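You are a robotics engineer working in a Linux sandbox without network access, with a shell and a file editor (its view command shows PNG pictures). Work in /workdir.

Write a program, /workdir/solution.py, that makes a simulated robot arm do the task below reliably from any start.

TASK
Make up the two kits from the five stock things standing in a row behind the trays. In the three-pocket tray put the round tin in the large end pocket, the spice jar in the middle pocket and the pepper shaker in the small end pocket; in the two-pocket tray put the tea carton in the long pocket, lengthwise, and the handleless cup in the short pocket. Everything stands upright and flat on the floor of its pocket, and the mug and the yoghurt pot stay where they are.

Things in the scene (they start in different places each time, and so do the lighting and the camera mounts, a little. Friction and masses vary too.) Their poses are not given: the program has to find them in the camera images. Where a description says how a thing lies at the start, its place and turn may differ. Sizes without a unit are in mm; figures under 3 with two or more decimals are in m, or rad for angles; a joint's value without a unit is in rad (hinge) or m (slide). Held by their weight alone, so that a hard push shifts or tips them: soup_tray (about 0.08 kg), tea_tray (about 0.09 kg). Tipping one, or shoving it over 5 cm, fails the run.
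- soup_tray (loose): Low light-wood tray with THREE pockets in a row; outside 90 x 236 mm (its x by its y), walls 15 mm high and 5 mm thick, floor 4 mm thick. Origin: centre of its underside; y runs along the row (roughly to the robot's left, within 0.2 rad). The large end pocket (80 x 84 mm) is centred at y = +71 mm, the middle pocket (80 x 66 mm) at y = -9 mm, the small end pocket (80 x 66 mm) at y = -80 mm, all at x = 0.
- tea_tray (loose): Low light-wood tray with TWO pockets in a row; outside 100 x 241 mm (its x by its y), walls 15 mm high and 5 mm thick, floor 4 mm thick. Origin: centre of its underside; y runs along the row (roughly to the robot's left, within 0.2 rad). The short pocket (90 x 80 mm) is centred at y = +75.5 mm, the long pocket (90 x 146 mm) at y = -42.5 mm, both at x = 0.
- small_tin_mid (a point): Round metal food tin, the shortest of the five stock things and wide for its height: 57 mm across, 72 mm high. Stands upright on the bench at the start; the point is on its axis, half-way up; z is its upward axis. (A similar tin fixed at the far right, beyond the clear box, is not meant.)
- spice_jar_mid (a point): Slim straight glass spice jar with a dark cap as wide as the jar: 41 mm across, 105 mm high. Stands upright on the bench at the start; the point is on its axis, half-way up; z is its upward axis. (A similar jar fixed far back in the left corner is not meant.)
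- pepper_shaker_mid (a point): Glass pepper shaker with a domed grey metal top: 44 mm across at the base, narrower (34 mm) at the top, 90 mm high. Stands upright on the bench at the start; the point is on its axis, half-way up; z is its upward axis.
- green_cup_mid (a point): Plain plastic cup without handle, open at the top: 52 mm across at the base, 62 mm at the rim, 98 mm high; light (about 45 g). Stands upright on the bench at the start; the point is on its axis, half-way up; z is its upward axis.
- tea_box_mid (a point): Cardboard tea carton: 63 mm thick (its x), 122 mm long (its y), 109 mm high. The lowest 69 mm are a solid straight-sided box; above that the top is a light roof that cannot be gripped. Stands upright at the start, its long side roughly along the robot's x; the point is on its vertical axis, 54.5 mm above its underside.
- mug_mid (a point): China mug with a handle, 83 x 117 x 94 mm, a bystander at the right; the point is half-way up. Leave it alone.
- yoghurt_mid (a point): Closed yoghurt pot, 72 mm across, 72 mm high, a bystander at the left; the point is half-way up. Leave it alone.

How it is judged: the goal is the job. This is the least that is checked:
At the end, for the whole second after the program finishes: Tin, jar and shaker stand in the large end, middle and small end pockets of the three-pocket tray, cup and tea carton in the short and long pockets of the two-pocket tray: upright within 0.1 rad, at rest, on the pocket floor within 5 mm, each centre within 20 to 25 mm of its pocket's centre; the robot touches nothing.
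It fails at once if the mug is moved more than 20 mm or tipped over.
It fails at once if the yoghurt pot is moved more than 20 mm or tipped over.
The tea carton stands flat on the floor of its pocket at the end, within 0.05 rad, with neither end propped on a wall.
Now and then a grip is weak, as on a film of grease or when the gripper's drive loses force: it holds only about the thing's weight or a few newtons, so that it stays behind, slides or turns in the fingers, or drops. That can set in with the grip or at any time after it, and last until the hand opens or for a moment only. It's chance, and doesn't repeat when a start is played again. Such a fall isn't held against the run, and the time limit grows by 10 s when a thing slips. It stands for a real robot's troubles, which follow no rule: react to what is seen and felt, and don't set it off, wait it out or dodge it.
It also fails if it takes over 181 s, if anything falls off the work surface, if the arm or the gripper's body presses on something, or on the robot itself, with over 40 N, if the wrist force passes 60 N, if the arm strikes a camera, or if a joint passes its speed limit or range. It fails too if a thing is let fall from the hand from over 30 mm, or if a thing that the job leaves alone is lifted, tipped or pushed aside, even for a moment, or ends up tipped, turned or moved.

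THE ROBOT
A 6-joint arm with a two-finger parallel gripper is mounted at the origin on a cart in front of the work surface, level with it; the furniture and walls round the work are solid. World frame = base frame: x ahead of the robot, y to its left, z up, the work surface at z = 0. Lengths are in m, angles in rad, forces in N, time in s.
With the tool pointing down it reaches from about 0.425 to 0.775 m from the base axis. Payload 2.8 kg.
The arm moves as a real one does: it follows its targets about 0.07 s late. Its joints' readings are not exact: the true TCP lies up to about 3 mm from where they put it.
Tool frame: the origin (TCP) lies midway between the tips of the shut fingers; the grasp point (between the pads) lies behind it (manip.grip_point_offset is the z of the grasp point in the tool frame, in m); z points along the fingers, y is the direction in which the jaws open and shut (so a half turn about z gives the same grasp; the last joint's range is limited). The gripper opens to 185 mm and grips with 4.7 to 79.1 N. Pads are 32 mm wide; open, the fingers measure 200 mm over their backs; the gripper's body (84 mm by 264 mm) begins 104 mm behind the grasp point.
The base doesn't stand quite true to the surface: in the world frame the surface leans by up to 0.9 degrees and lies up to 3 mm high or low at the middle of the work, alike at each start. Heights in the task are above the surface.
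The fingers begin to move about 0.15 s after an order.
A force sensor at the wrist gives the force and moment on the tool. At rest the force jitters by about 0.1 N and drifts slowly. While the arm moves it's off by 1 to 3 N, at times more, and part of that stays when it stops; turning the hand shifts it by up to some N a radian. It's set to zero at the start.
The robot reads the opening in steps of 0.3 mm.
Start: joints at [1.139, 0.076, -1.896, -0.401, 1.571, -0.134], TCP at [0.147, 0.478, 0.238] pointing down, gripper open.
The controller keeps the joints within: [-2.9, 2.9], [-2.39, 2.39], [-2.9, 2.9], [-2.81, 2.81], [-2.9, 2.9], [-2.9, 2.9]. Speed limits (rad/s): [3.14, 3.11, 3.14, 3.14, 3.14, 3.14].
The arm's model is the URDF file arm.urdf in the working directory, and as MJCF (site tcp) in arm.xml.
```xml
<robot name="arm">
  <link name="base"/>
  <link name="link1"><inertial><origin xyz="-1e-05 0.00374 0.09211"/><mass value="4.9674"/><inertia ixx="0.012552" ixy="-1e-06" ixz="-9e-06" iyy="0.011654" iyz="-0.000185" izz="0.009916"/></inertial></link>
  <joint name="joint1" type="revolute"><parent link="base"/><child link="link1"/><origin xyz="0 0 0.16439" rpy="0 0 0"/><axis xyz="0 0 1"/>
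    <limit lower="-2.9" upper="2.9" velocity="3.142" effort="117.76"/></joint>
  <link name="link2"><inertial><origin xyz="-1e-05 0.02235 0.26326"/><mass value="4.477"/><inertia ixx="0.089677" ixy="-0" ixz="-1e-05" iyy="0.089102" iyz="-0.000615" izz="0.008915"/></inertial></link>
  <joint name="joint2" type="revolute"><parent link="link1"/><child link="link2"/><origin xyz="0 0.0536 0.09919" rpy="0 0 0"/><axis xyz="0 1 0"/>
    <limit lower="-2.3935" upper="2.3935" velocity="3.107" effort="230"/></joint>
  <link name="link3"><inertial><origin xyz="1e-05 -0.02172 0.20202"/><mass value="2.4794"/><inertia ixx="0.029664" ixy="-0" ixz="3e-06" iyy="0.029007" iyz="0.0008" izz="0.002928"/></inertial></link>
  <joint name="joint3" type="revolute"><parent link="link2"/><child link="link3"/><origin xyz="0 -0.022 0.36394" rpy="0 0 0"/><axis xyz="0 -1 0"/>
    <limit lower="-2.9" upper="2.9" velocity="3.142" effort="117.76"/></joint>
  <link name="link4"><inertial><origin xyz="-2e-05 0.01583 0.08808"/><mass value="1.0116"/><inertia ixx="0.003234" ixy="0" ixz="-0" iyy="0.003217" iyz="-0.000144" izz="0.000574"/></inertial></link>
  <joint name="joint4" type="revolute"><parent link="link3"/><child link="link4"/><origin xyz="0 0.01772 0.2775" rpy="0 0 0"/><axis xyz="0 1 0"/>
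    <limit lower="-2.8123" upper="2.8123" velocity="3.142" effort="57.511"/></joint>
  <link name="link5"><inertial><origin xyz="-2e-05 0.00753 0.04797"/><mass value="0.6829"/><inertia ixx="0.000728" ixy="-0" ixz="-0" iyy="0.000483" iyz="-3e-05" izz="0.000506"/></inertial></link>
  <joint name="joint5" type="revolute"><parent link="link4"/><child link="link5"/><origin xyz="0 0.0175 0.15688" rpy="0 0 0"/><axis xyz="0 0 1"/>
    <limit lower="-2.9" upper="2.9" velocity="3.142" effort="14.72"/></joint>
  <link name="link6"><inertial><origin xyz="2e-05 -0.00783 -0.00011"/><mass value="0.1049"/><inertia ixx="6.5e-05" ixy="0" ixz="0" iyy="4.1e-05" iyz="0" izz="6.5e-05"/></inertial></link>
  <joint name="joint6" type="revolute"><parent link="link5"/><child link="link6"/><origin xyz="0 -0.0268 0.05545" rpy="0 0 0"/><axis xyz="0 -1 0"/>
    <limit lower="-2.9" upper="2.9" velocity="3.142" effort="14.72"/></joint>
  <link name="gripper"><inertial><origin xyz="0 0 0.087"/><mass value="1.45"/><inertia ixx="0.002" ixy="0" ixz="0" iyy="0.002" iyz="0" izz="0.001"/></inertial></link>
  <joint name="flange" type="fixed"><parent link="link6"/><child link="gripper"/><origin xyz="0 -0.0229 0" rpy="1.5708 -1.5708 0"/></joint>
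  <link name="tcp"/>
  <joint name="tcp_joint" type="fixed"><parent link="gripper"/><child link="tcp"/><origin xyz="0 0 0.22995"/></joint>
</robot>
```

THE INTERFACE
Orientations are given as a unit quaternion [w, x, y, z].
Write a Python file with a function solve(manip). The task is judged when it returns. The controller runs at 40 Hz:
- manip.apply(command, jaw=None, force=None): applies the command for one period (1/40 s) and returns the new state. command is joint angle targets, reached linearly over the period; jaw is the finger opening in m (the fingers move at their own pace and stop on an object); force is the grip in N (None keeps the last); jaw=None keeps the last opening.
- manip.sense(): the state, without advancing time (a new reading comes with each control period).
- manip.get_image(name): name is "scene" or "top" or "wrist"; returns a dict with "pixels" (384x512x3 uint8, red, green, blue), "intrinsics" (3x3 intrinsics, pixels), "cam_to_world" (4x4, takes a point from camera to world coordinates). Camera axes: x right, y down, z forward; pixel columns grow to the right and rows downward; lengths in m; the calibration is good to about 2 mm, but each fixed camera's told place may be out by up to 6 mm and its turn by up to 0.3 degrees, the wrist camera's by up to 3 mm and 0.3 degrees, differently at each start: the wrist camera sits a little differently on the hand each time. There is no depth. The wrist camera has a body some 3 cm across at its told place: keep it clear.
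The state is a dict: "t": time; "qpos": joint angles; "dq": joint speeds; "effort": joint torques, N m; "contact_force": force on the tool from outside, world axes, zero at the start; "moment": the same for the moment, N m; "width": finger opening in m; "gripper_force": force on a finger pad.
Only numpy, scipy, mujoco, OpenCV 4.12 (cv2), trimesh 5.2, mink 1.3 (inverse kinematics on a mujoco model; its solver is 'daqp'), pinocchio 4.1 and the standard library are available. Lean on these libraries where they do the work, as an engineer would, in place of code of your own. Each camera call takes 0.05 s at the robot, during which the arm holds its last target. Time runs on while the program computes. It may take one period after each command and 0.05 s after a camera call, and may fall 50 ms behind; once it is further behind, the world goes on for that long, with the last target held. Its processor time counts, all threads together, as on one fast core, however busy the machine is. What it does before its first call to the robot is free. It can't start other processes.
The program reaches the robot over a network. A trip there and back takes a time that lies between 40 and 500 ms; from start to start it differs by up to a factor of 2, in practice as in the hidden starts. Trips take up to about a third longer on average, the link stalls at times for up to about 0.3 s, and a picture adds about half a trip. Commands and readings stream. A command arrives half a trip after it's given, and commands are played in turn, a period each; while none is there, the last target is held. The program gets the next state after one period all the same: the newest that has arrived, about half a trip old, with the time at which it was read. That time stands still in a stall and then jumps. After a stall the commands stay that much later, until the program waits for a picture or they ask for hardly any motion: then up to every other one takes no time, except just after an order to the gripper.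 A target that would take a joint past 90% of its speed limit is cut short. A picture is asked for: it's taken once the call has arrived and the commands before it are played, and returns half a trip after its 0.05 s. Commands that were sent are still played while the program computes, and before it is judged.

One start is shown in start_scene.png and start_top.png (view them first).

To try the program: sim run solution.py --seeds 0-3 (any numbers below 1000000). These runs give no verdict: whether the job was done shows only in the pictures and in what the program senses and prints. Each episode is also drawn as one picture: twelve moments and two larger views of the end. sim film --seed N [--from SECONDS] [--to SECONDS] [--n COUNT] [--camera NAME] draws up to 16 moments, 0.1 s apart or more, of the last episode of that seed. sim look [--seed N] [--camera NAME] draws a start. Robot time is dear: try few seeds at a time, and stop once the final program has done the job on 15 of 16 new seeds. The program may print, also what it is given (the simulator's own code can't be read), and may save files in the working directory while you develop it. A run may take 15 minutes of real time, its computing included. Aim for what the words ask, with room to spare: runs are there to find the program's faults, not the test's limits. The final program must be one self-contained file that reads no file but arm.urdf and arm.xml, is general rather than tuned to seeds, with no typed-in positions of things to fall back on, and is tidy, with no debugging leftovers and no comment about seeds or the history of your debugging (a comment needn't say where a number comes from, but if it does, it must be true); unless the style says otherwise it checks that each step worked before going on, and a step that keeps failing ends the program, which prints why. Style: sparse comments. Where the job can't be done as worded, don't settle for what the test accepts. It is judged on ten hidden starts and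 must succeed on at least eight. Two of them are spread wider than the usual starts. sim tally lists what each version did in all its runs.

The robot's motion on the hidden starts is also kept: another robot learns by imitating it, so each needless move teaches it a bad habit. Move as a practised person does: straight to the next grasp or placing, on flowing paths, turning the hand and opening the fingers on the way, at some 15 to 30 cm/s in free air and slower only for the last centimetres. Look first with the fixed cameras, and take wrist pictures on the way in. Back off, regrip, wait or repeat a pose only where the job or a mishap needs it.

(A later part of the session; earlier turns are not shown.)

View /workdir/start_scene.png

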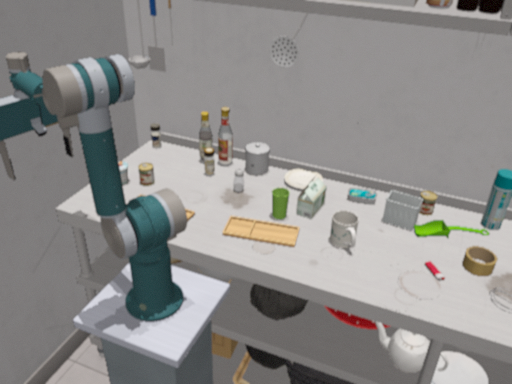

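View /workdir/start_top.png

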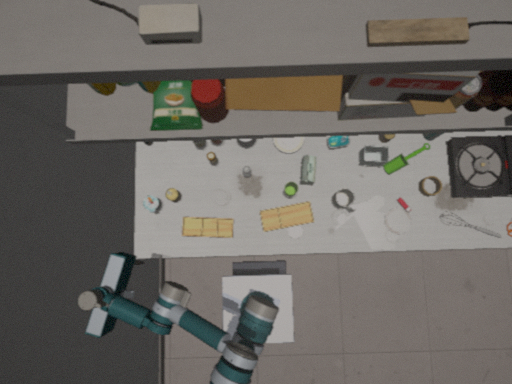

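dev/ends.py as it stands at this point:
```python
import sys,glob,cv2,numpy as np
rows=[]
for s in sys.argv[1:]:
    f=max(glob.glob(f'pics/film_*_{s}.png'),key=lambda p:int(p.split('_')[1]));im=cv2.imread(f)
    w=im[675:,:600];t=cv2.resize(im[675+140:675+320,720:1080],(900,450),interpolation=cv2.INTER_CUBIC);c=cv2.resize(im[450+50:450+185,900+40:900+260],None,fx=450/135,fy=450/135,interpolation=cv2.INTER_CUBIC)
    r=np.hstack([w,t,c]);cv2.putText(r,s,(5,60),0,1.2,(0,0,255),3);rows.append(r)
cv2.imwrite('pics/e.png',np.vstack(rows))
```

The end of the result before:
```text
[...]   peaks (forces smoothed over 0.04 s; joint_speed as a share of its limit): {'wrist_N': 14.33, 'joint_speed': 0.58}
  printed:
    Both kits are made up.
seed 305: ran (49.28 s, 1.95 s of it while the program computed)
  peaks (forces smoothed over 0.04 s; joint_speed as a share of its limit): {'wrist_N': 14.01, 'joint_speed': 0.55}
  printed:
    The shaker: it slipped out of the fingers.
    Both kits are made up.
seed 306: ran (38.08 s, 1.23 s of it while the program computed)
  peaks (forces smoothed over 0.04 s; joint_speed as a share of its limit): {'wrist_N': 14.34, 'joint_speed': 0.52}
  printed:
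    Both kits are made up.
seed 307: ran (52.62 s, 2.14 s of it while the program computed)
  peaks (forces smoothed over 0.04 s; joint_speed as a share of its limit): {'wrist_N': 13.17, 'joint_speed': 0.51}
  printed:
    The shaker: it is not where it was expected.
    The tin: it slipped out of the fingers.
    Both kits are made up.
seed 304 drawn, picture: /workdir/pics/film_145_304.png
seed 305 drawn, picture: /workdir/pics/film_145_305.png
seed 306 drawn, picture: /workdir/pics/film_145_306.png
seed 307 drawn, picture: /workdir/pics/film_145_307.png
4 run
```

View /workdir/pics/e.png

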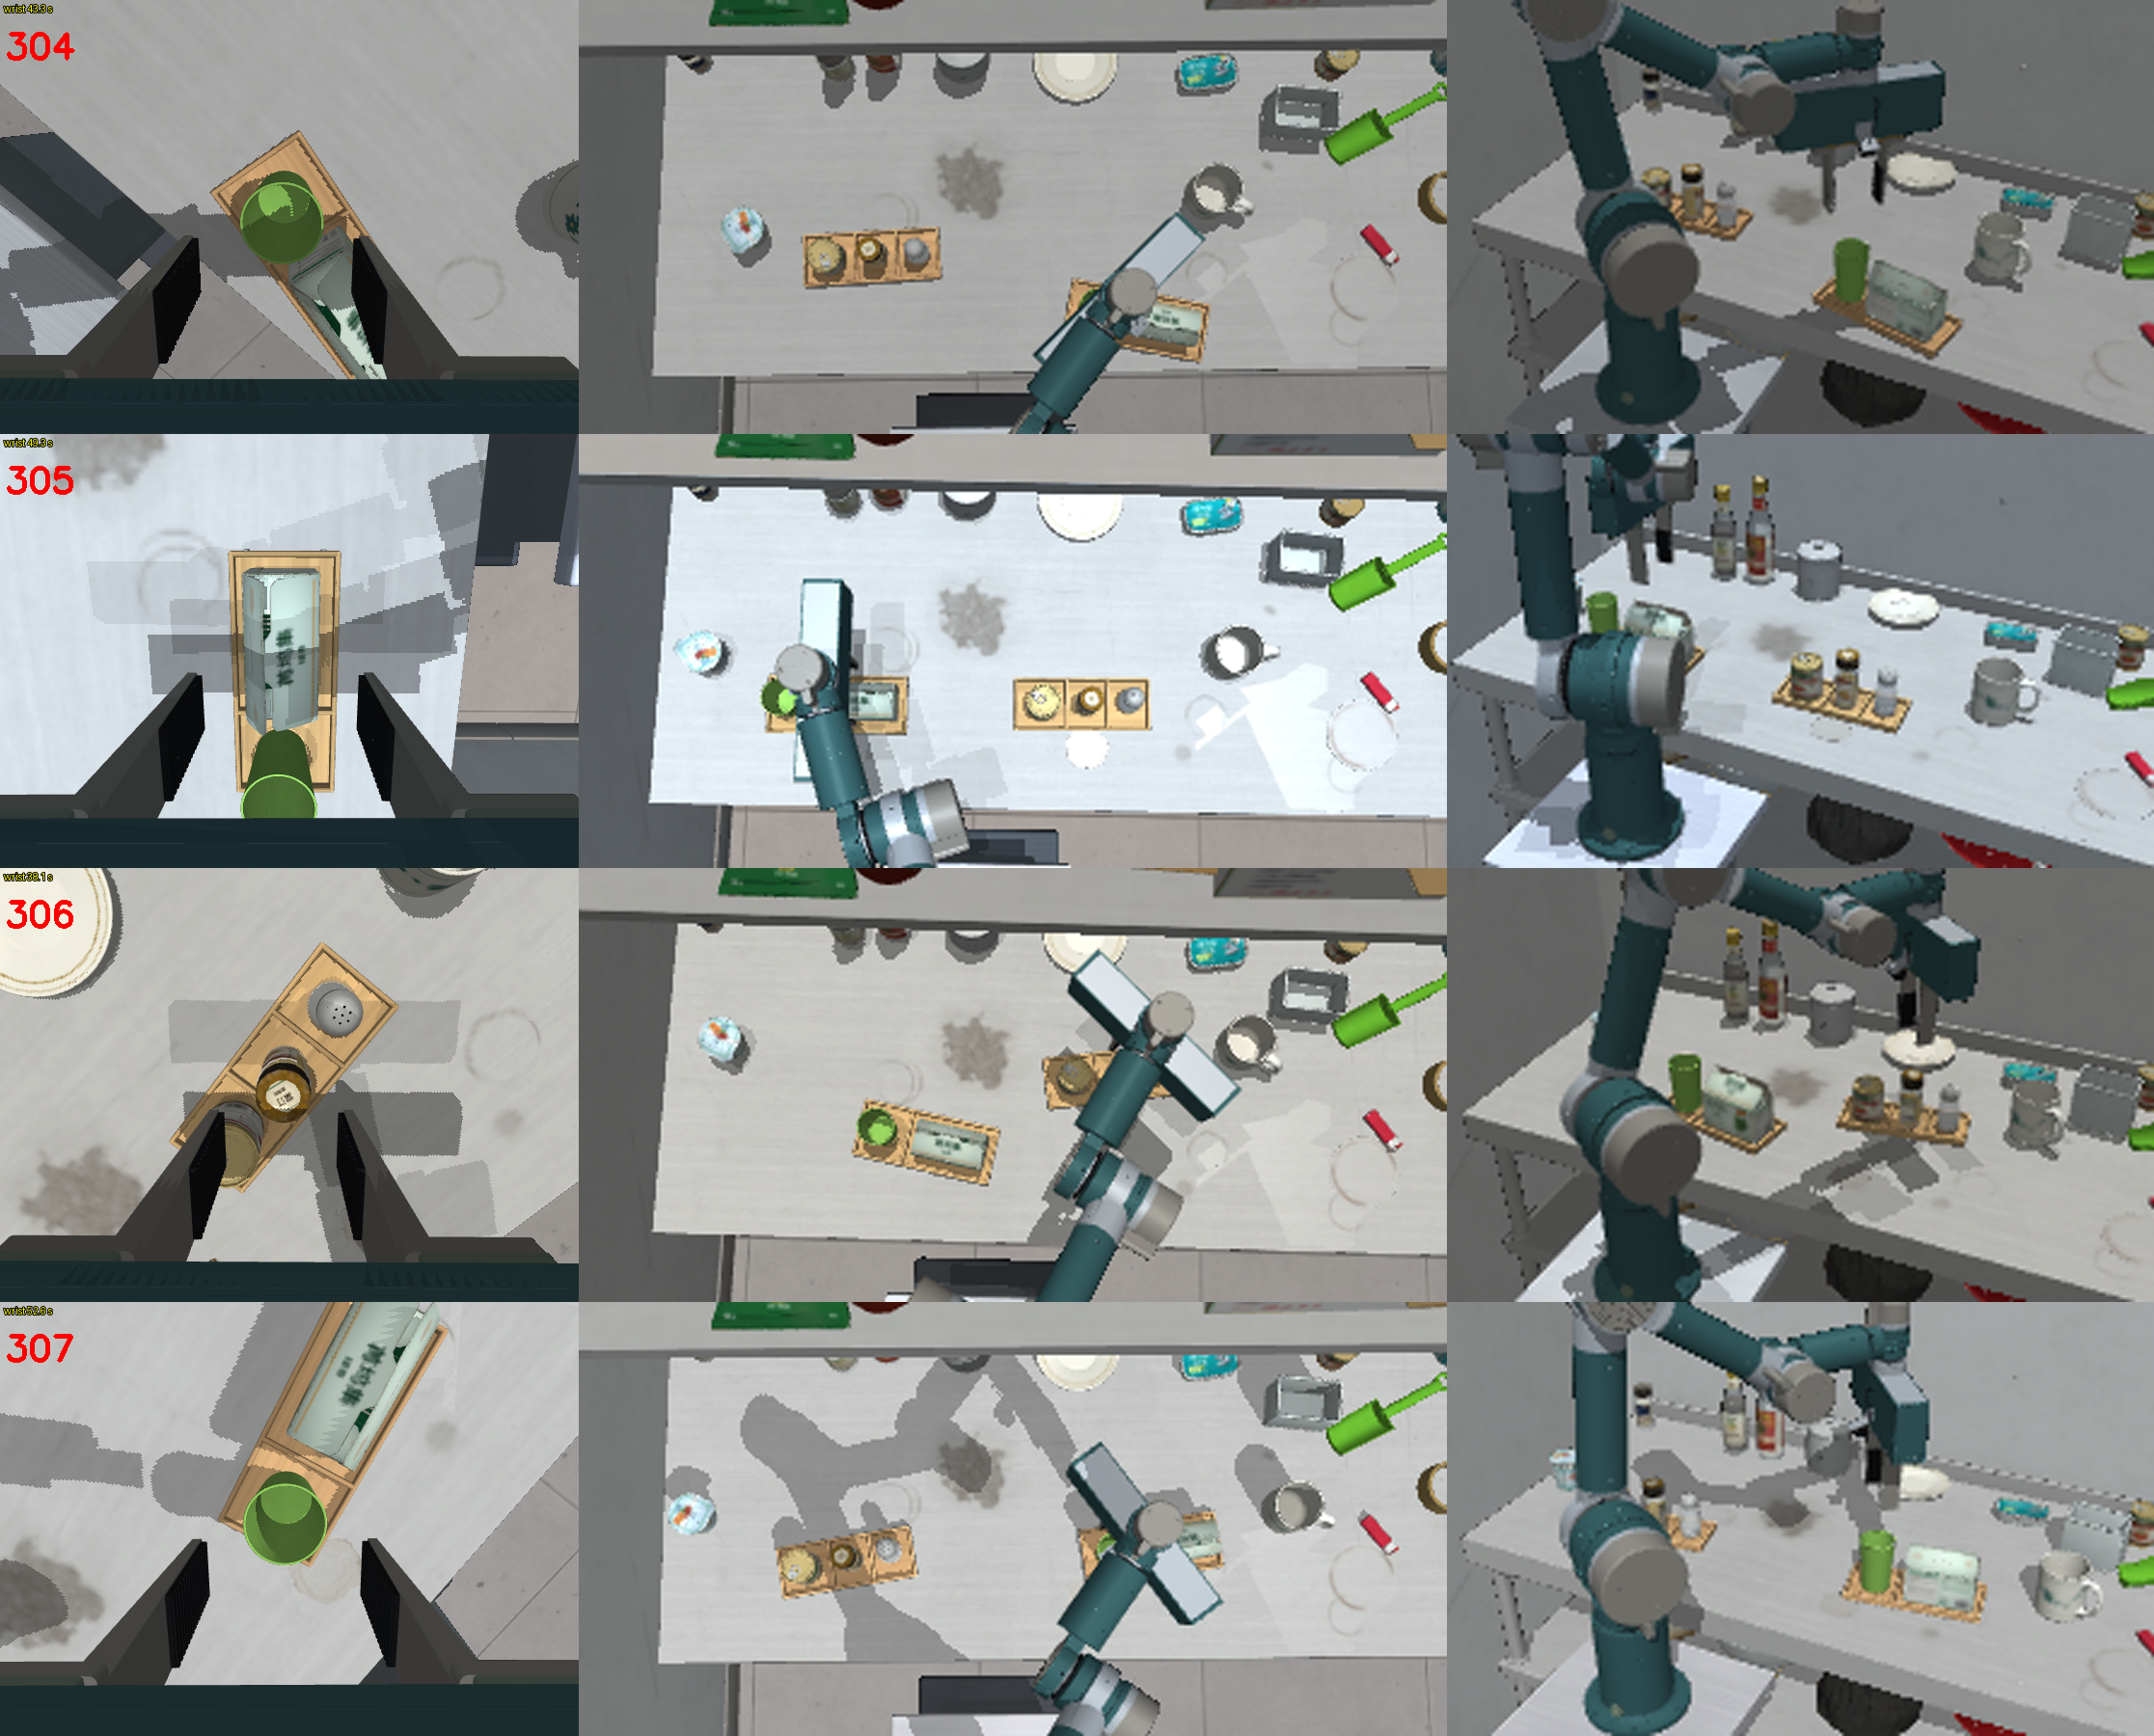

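```bash
cd /workdir && sim run solution.py --seeds 308-311 && python dev/ends.py 308 309 310 311
```

View /workdir/pics/e.png

```text
seed 308: ran (56.25 s, 2.11 s of it while the program computed)
  peaks (forces smoothed over 0.04 s; joint_speed as a share of its limit): {'wrist_N': 16.07, 'joint_speed': 0.44}
  printed:
    The shaker: it slipped out of the fingers.
    The shaker: it slipped out of the fingers.
    Both kits are made up.
seed 309: ran (39.27 s, 1.21 s of it while the program computed)
  peaks (forces smoothed over 0.04 s; joint_speed as a share of its limit): {'wrist_N': 13.15, 'joint_speed': 0.53}
  printed:
    Both kits are made up.
seed 310: ran (43.85 s, 1.0 s of it while the program computed)
  peaks (forces smoothed over 0.04 s; joint_speed as a share of its limit): {'wrist_N': 14.42, 'joint_speed': 0.39}
  printed:
    Both kits are made up.
seed 311: ran (40.07 s, 1.1 s of it while the program computed)
  peaks (forces smoothed over 0.04 s; joint_speed as a share of its limit): {'wrist_N': 12.07, 'joint_speed': 0.38}
  printed:
    Both kits are made up.
seed 308 drawn, picture: /workdir/pics/film_149_308.png
seed 309 drawn, picture: /workdir/pics/film_149_309.png
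seed 310 drawn, picture: /workdir/pics/film_149_310.png
seed 311 drawn, picture: /workdir/pics/film_149_311.png
4 run
```

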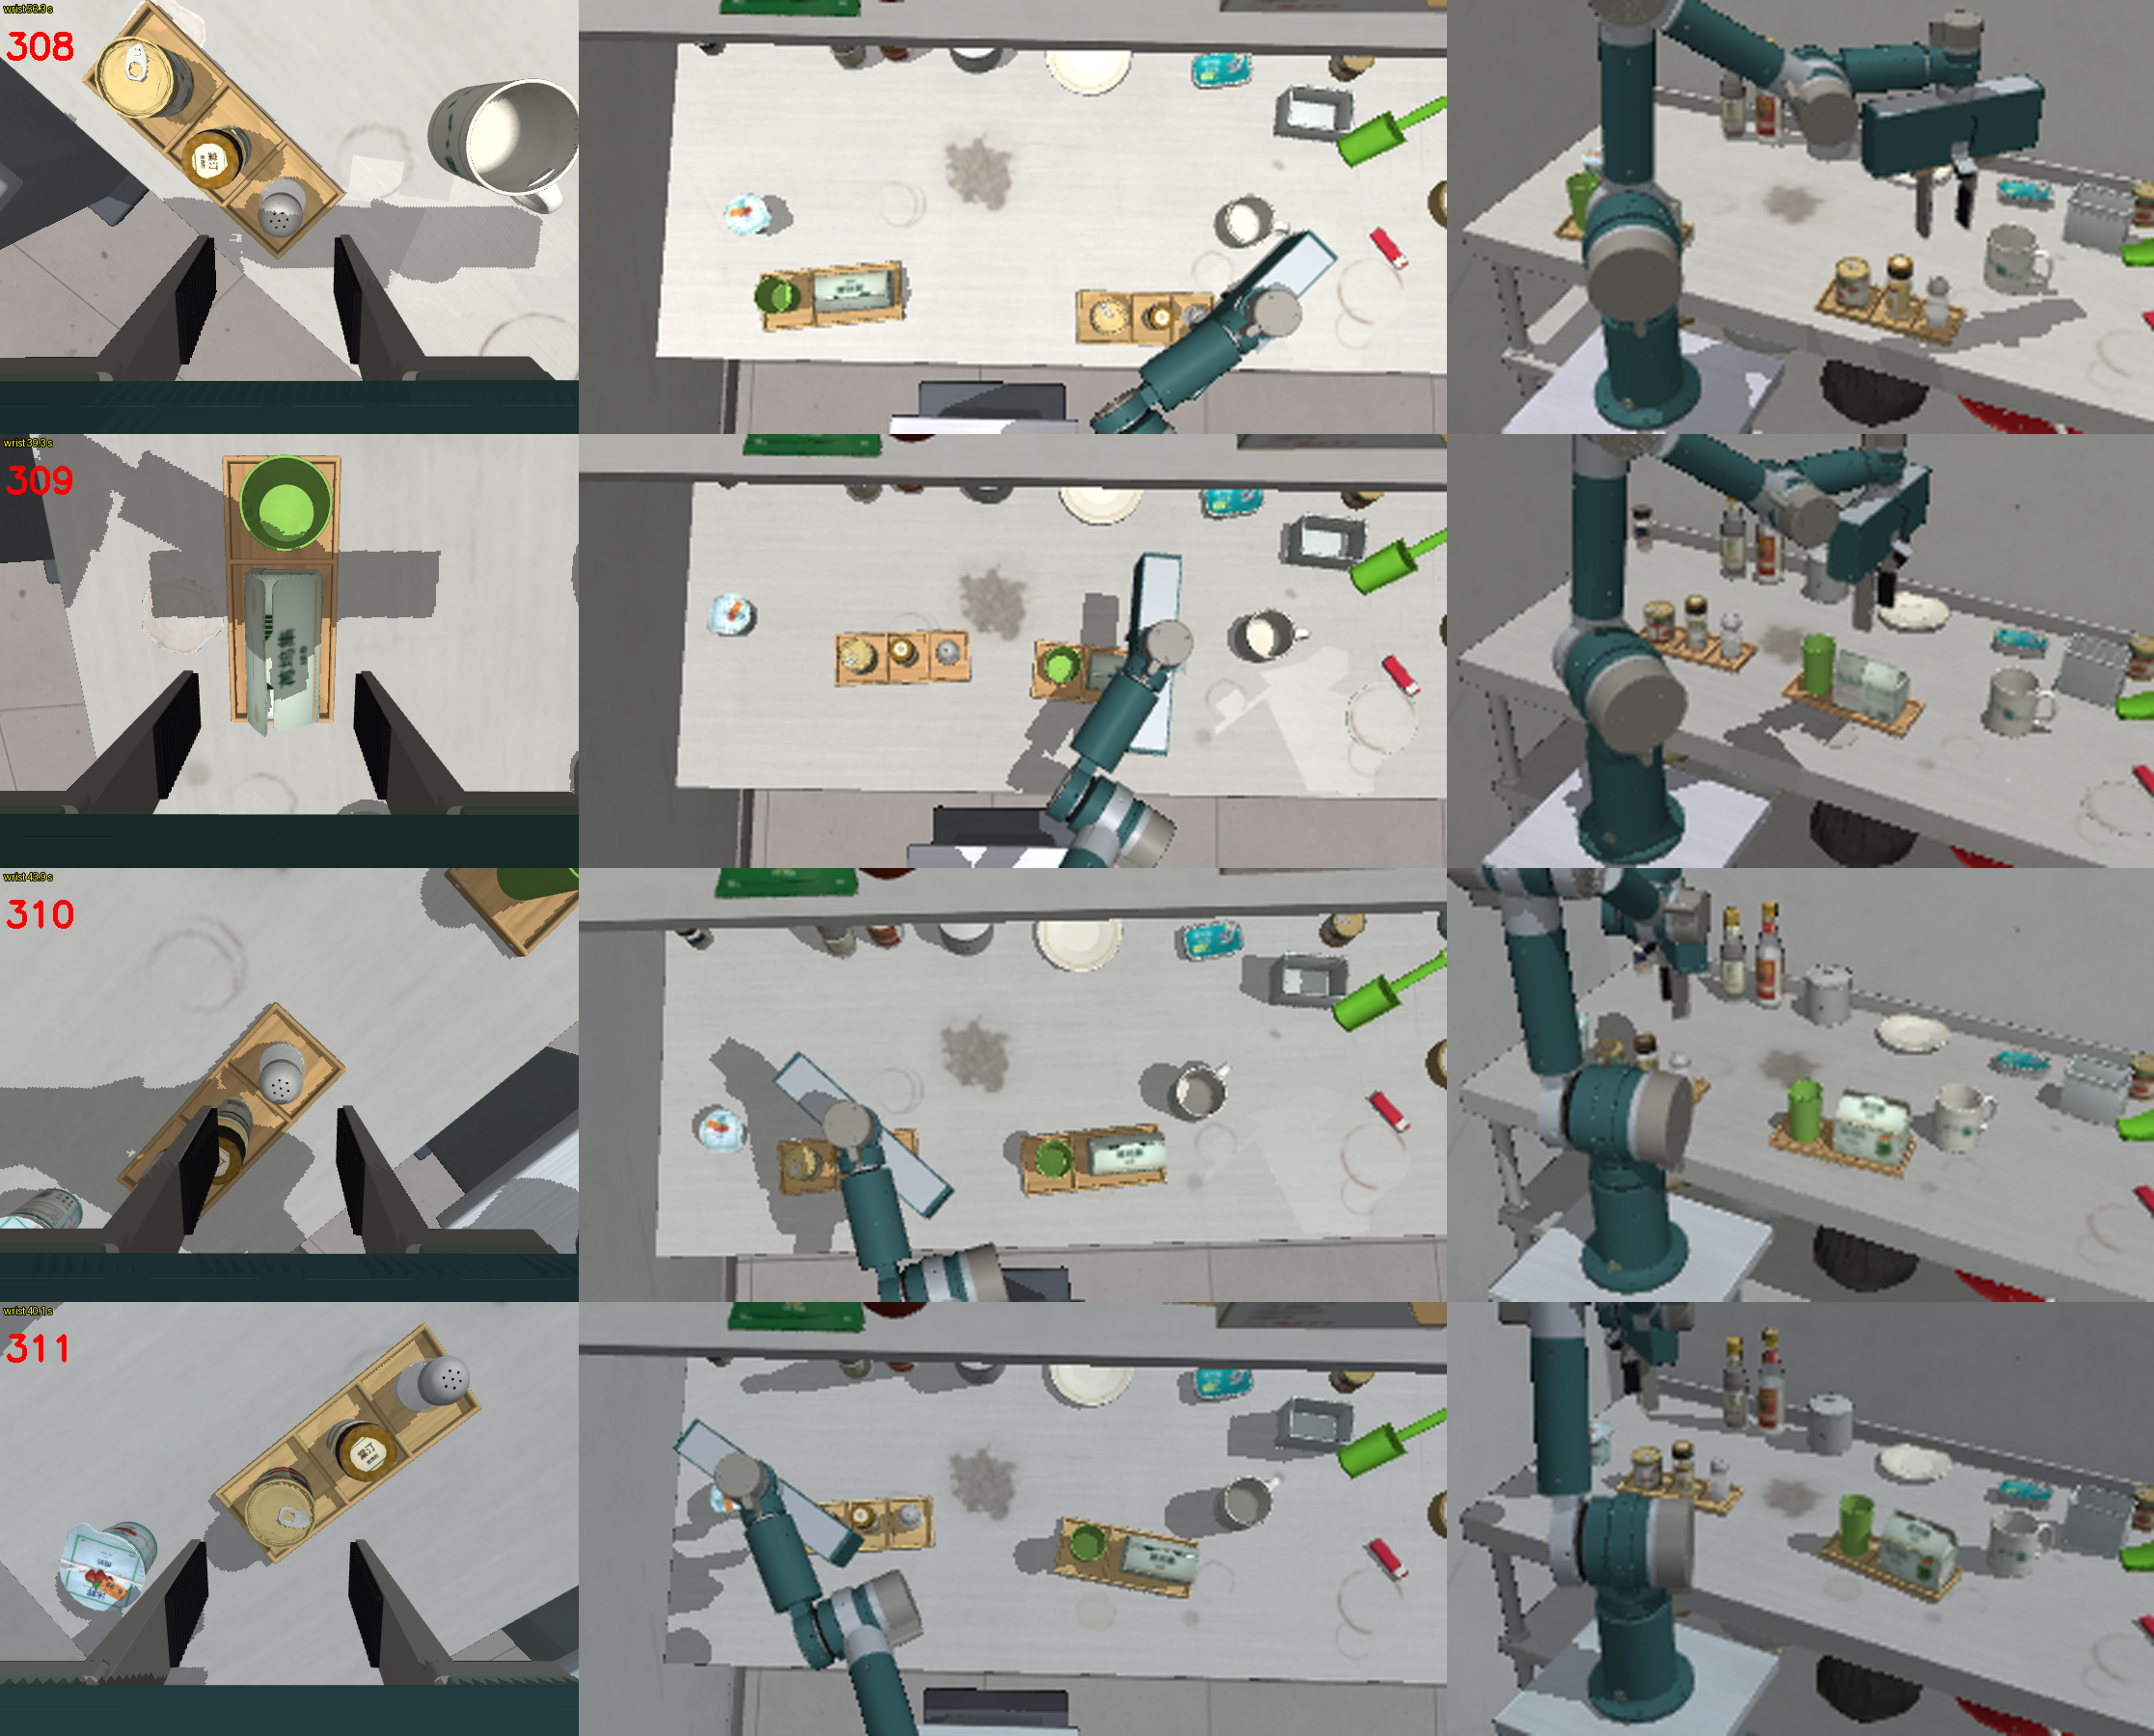

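View /workdir/pics/film_149_308.png

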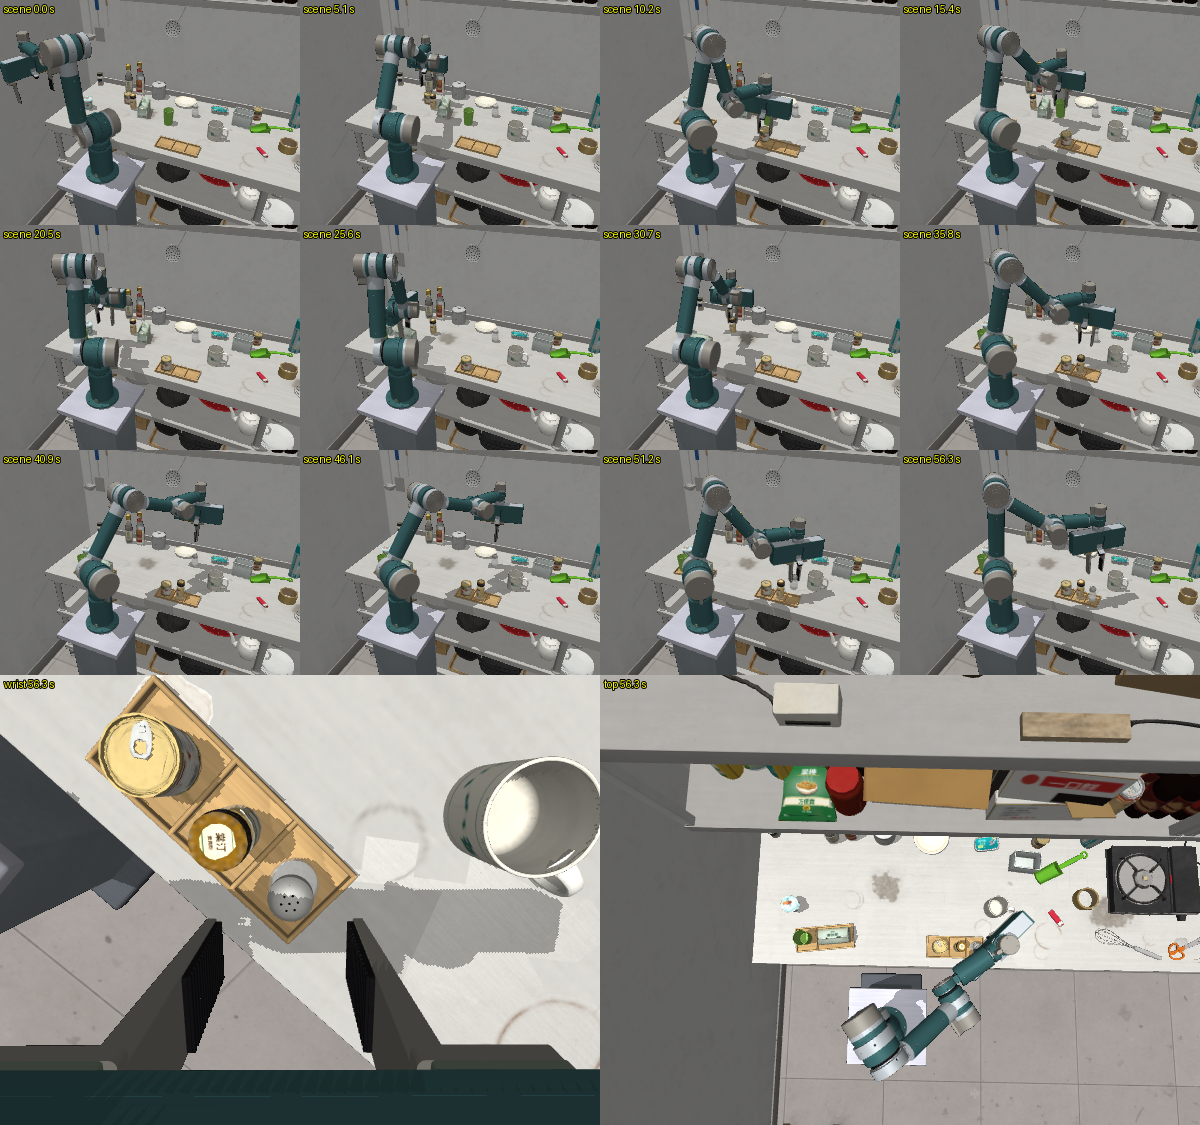

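```bash
cd /workdir && sim film --seed 308 --from 37.5 --to 50.5 --n 16 --camera wrist
```

```text
picture: /workdir/pics/part_1_308.png
```

View /workdir/pics/part_1_308.png

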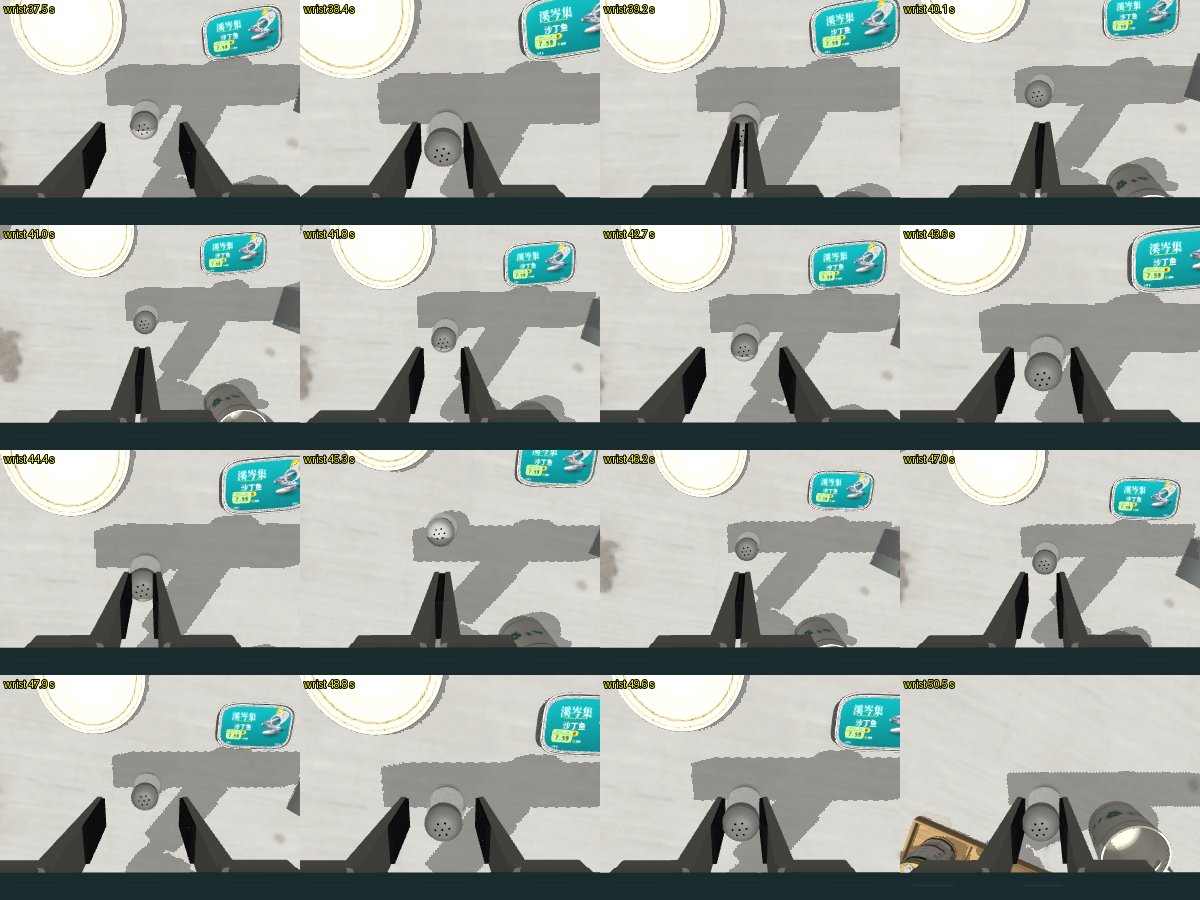

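```bash
cd /workdir && sim run solution.py --seeds 312-315 && python dev/ends.py 312 313 314 315; sim tally | tail -6; md5sum solution.py; grep -n "#\|print\|open(" solution.py
```

View /workdir/pics/e.png

```text
seed 312: ran (42.28 s, 1.22 s of it while the program computed)
  peaks (forces smoothed over 0.04 s; joint_speed as a share of its limit): {'wrist_N': 14.18, 'joint_speed': 0.55}
  printed:
    Both kits are made up.
seed 313: ran (54.49 s, 2.51 s of it while the program computed)
  peaks (forces smoothed over 0.04 s; joint_speed as a share of its limit): {'wrist_N': 12.24, 'joint_speed': 0.49}
  printed:
    The shaker: it slipped out of the fingers.
    The shaker: it slipped out of the fingers.
    Both kits are made up.
seed 314: ran (42.32 s, 1.18 s of it while the program computed)
  peaks (forces smoothed over 0.04 s; joint_speed as a share of its limit): {'wrist_N': 14.38, 'joint_speed': 0.55}
  printed:
    Both kits are made up.
seed 315: ran (41.9 s, 1.15 s of it while the program computed)
  peaks (forces smoothed over 0.04 s; joint_speed as a share of its limit): {'wrist_N': 15.56, 'joint_speed': 0.39}
  printed:
    Both kits are made up.
seed 312 drawn, picture: /workdir/pics/film_153_312.png
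seed 313 drawn, picture: /workdir/pics/film_153_313.png
seed 314 drawn, picture: /workdir/pics/film_153_314.png
seed 315 drawn, picture: /workdir/pics/film_153_315.png
4 run
version 6, dev/dropdata.py: 2 runs, on seeds 3,11; peak wrist force 15 N, highest fall 52 mm, largest shift of a thing to be left alone 0 mm
version 7, dev/drop.py: 3 runs, on seeds 7-8; peak wrist force 53 N, highest fall 61 mm, largest shift of a thing to be left alone 0 mm
version 8, solution.py: 4 runs, on seeds 100-103; peak wrist force 15 N, highest fall 0 mm, largest shift of a thing to be left alone 0 mm
version 9, dev/logged.py: 4 runs, on seeds 100,200,205-206; peak wrist force 17 N, highest fall 0 mm, largest shift of a thing to be left alone 0 mm
version 10, solution.py: 8 runs, on seeds 200-207; peak wrist force 32 N, highest fall 0 mm, largest shift of a thing to be left alone 0 mm
version 11, solution.py as it stands: 16 runs, on seeds 300-315; peak wrist force 17 N, highest fall 0 mm, largest shift of a thing to be left alone 0 mm
e52350a05b9ca084a5f92778750b6014  solution.py
42:# Geometry
92:# Everything is planned in the frame of the bench top, whose lean was measured by touch.
108:# Things
110:# Membership of a colour, from log(R/G) and log(sqrt(RG)/B) relative to the bench.
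182:# Vision
244:            if colour == "mint" and self.close:  # fill in the carton's print
528:# Motion
574:    # Narrower than the joints' ranges: clear of singular poses and of the arm itself.
682:# The job
711:    # Planning
752:                continue  # blocked by what blocked the last one
866:    # Looking
932:    # Handling
1078:                print(f"The {thing.name}: {mishap}.")
1100:        print("Both kits are made up.")
1102:        print(f"Stopped: {failure}.")
```

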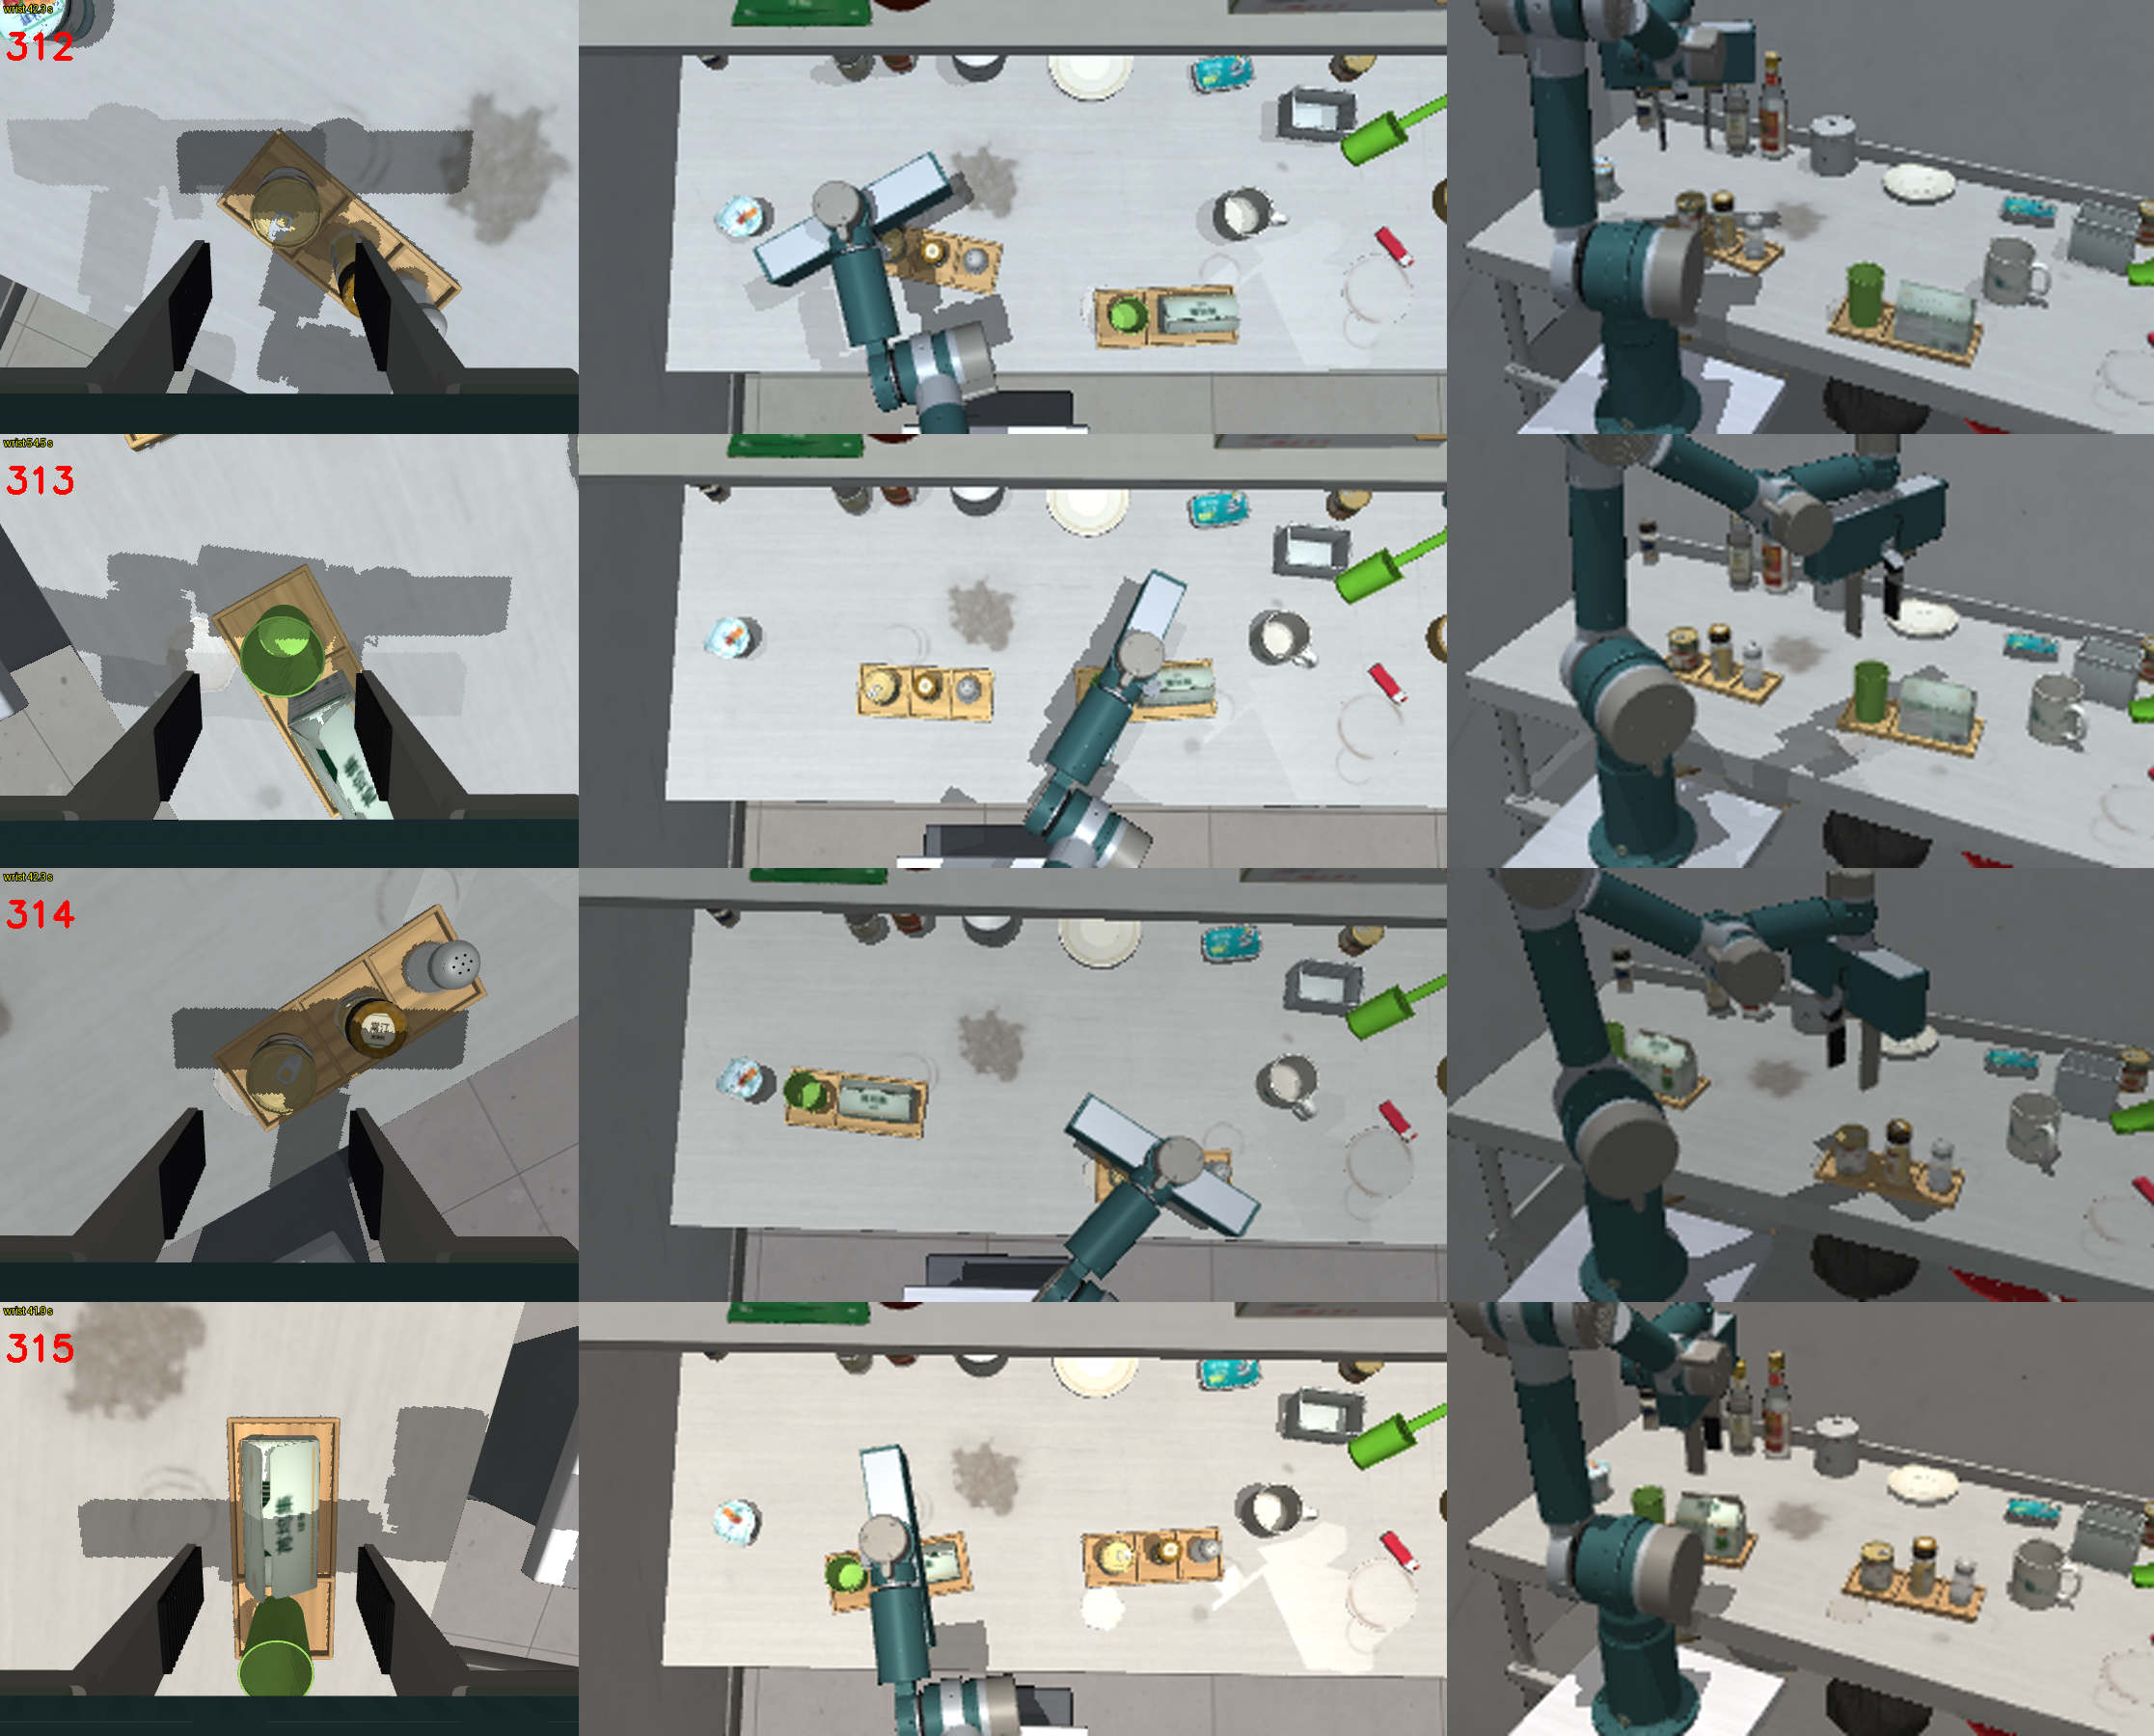

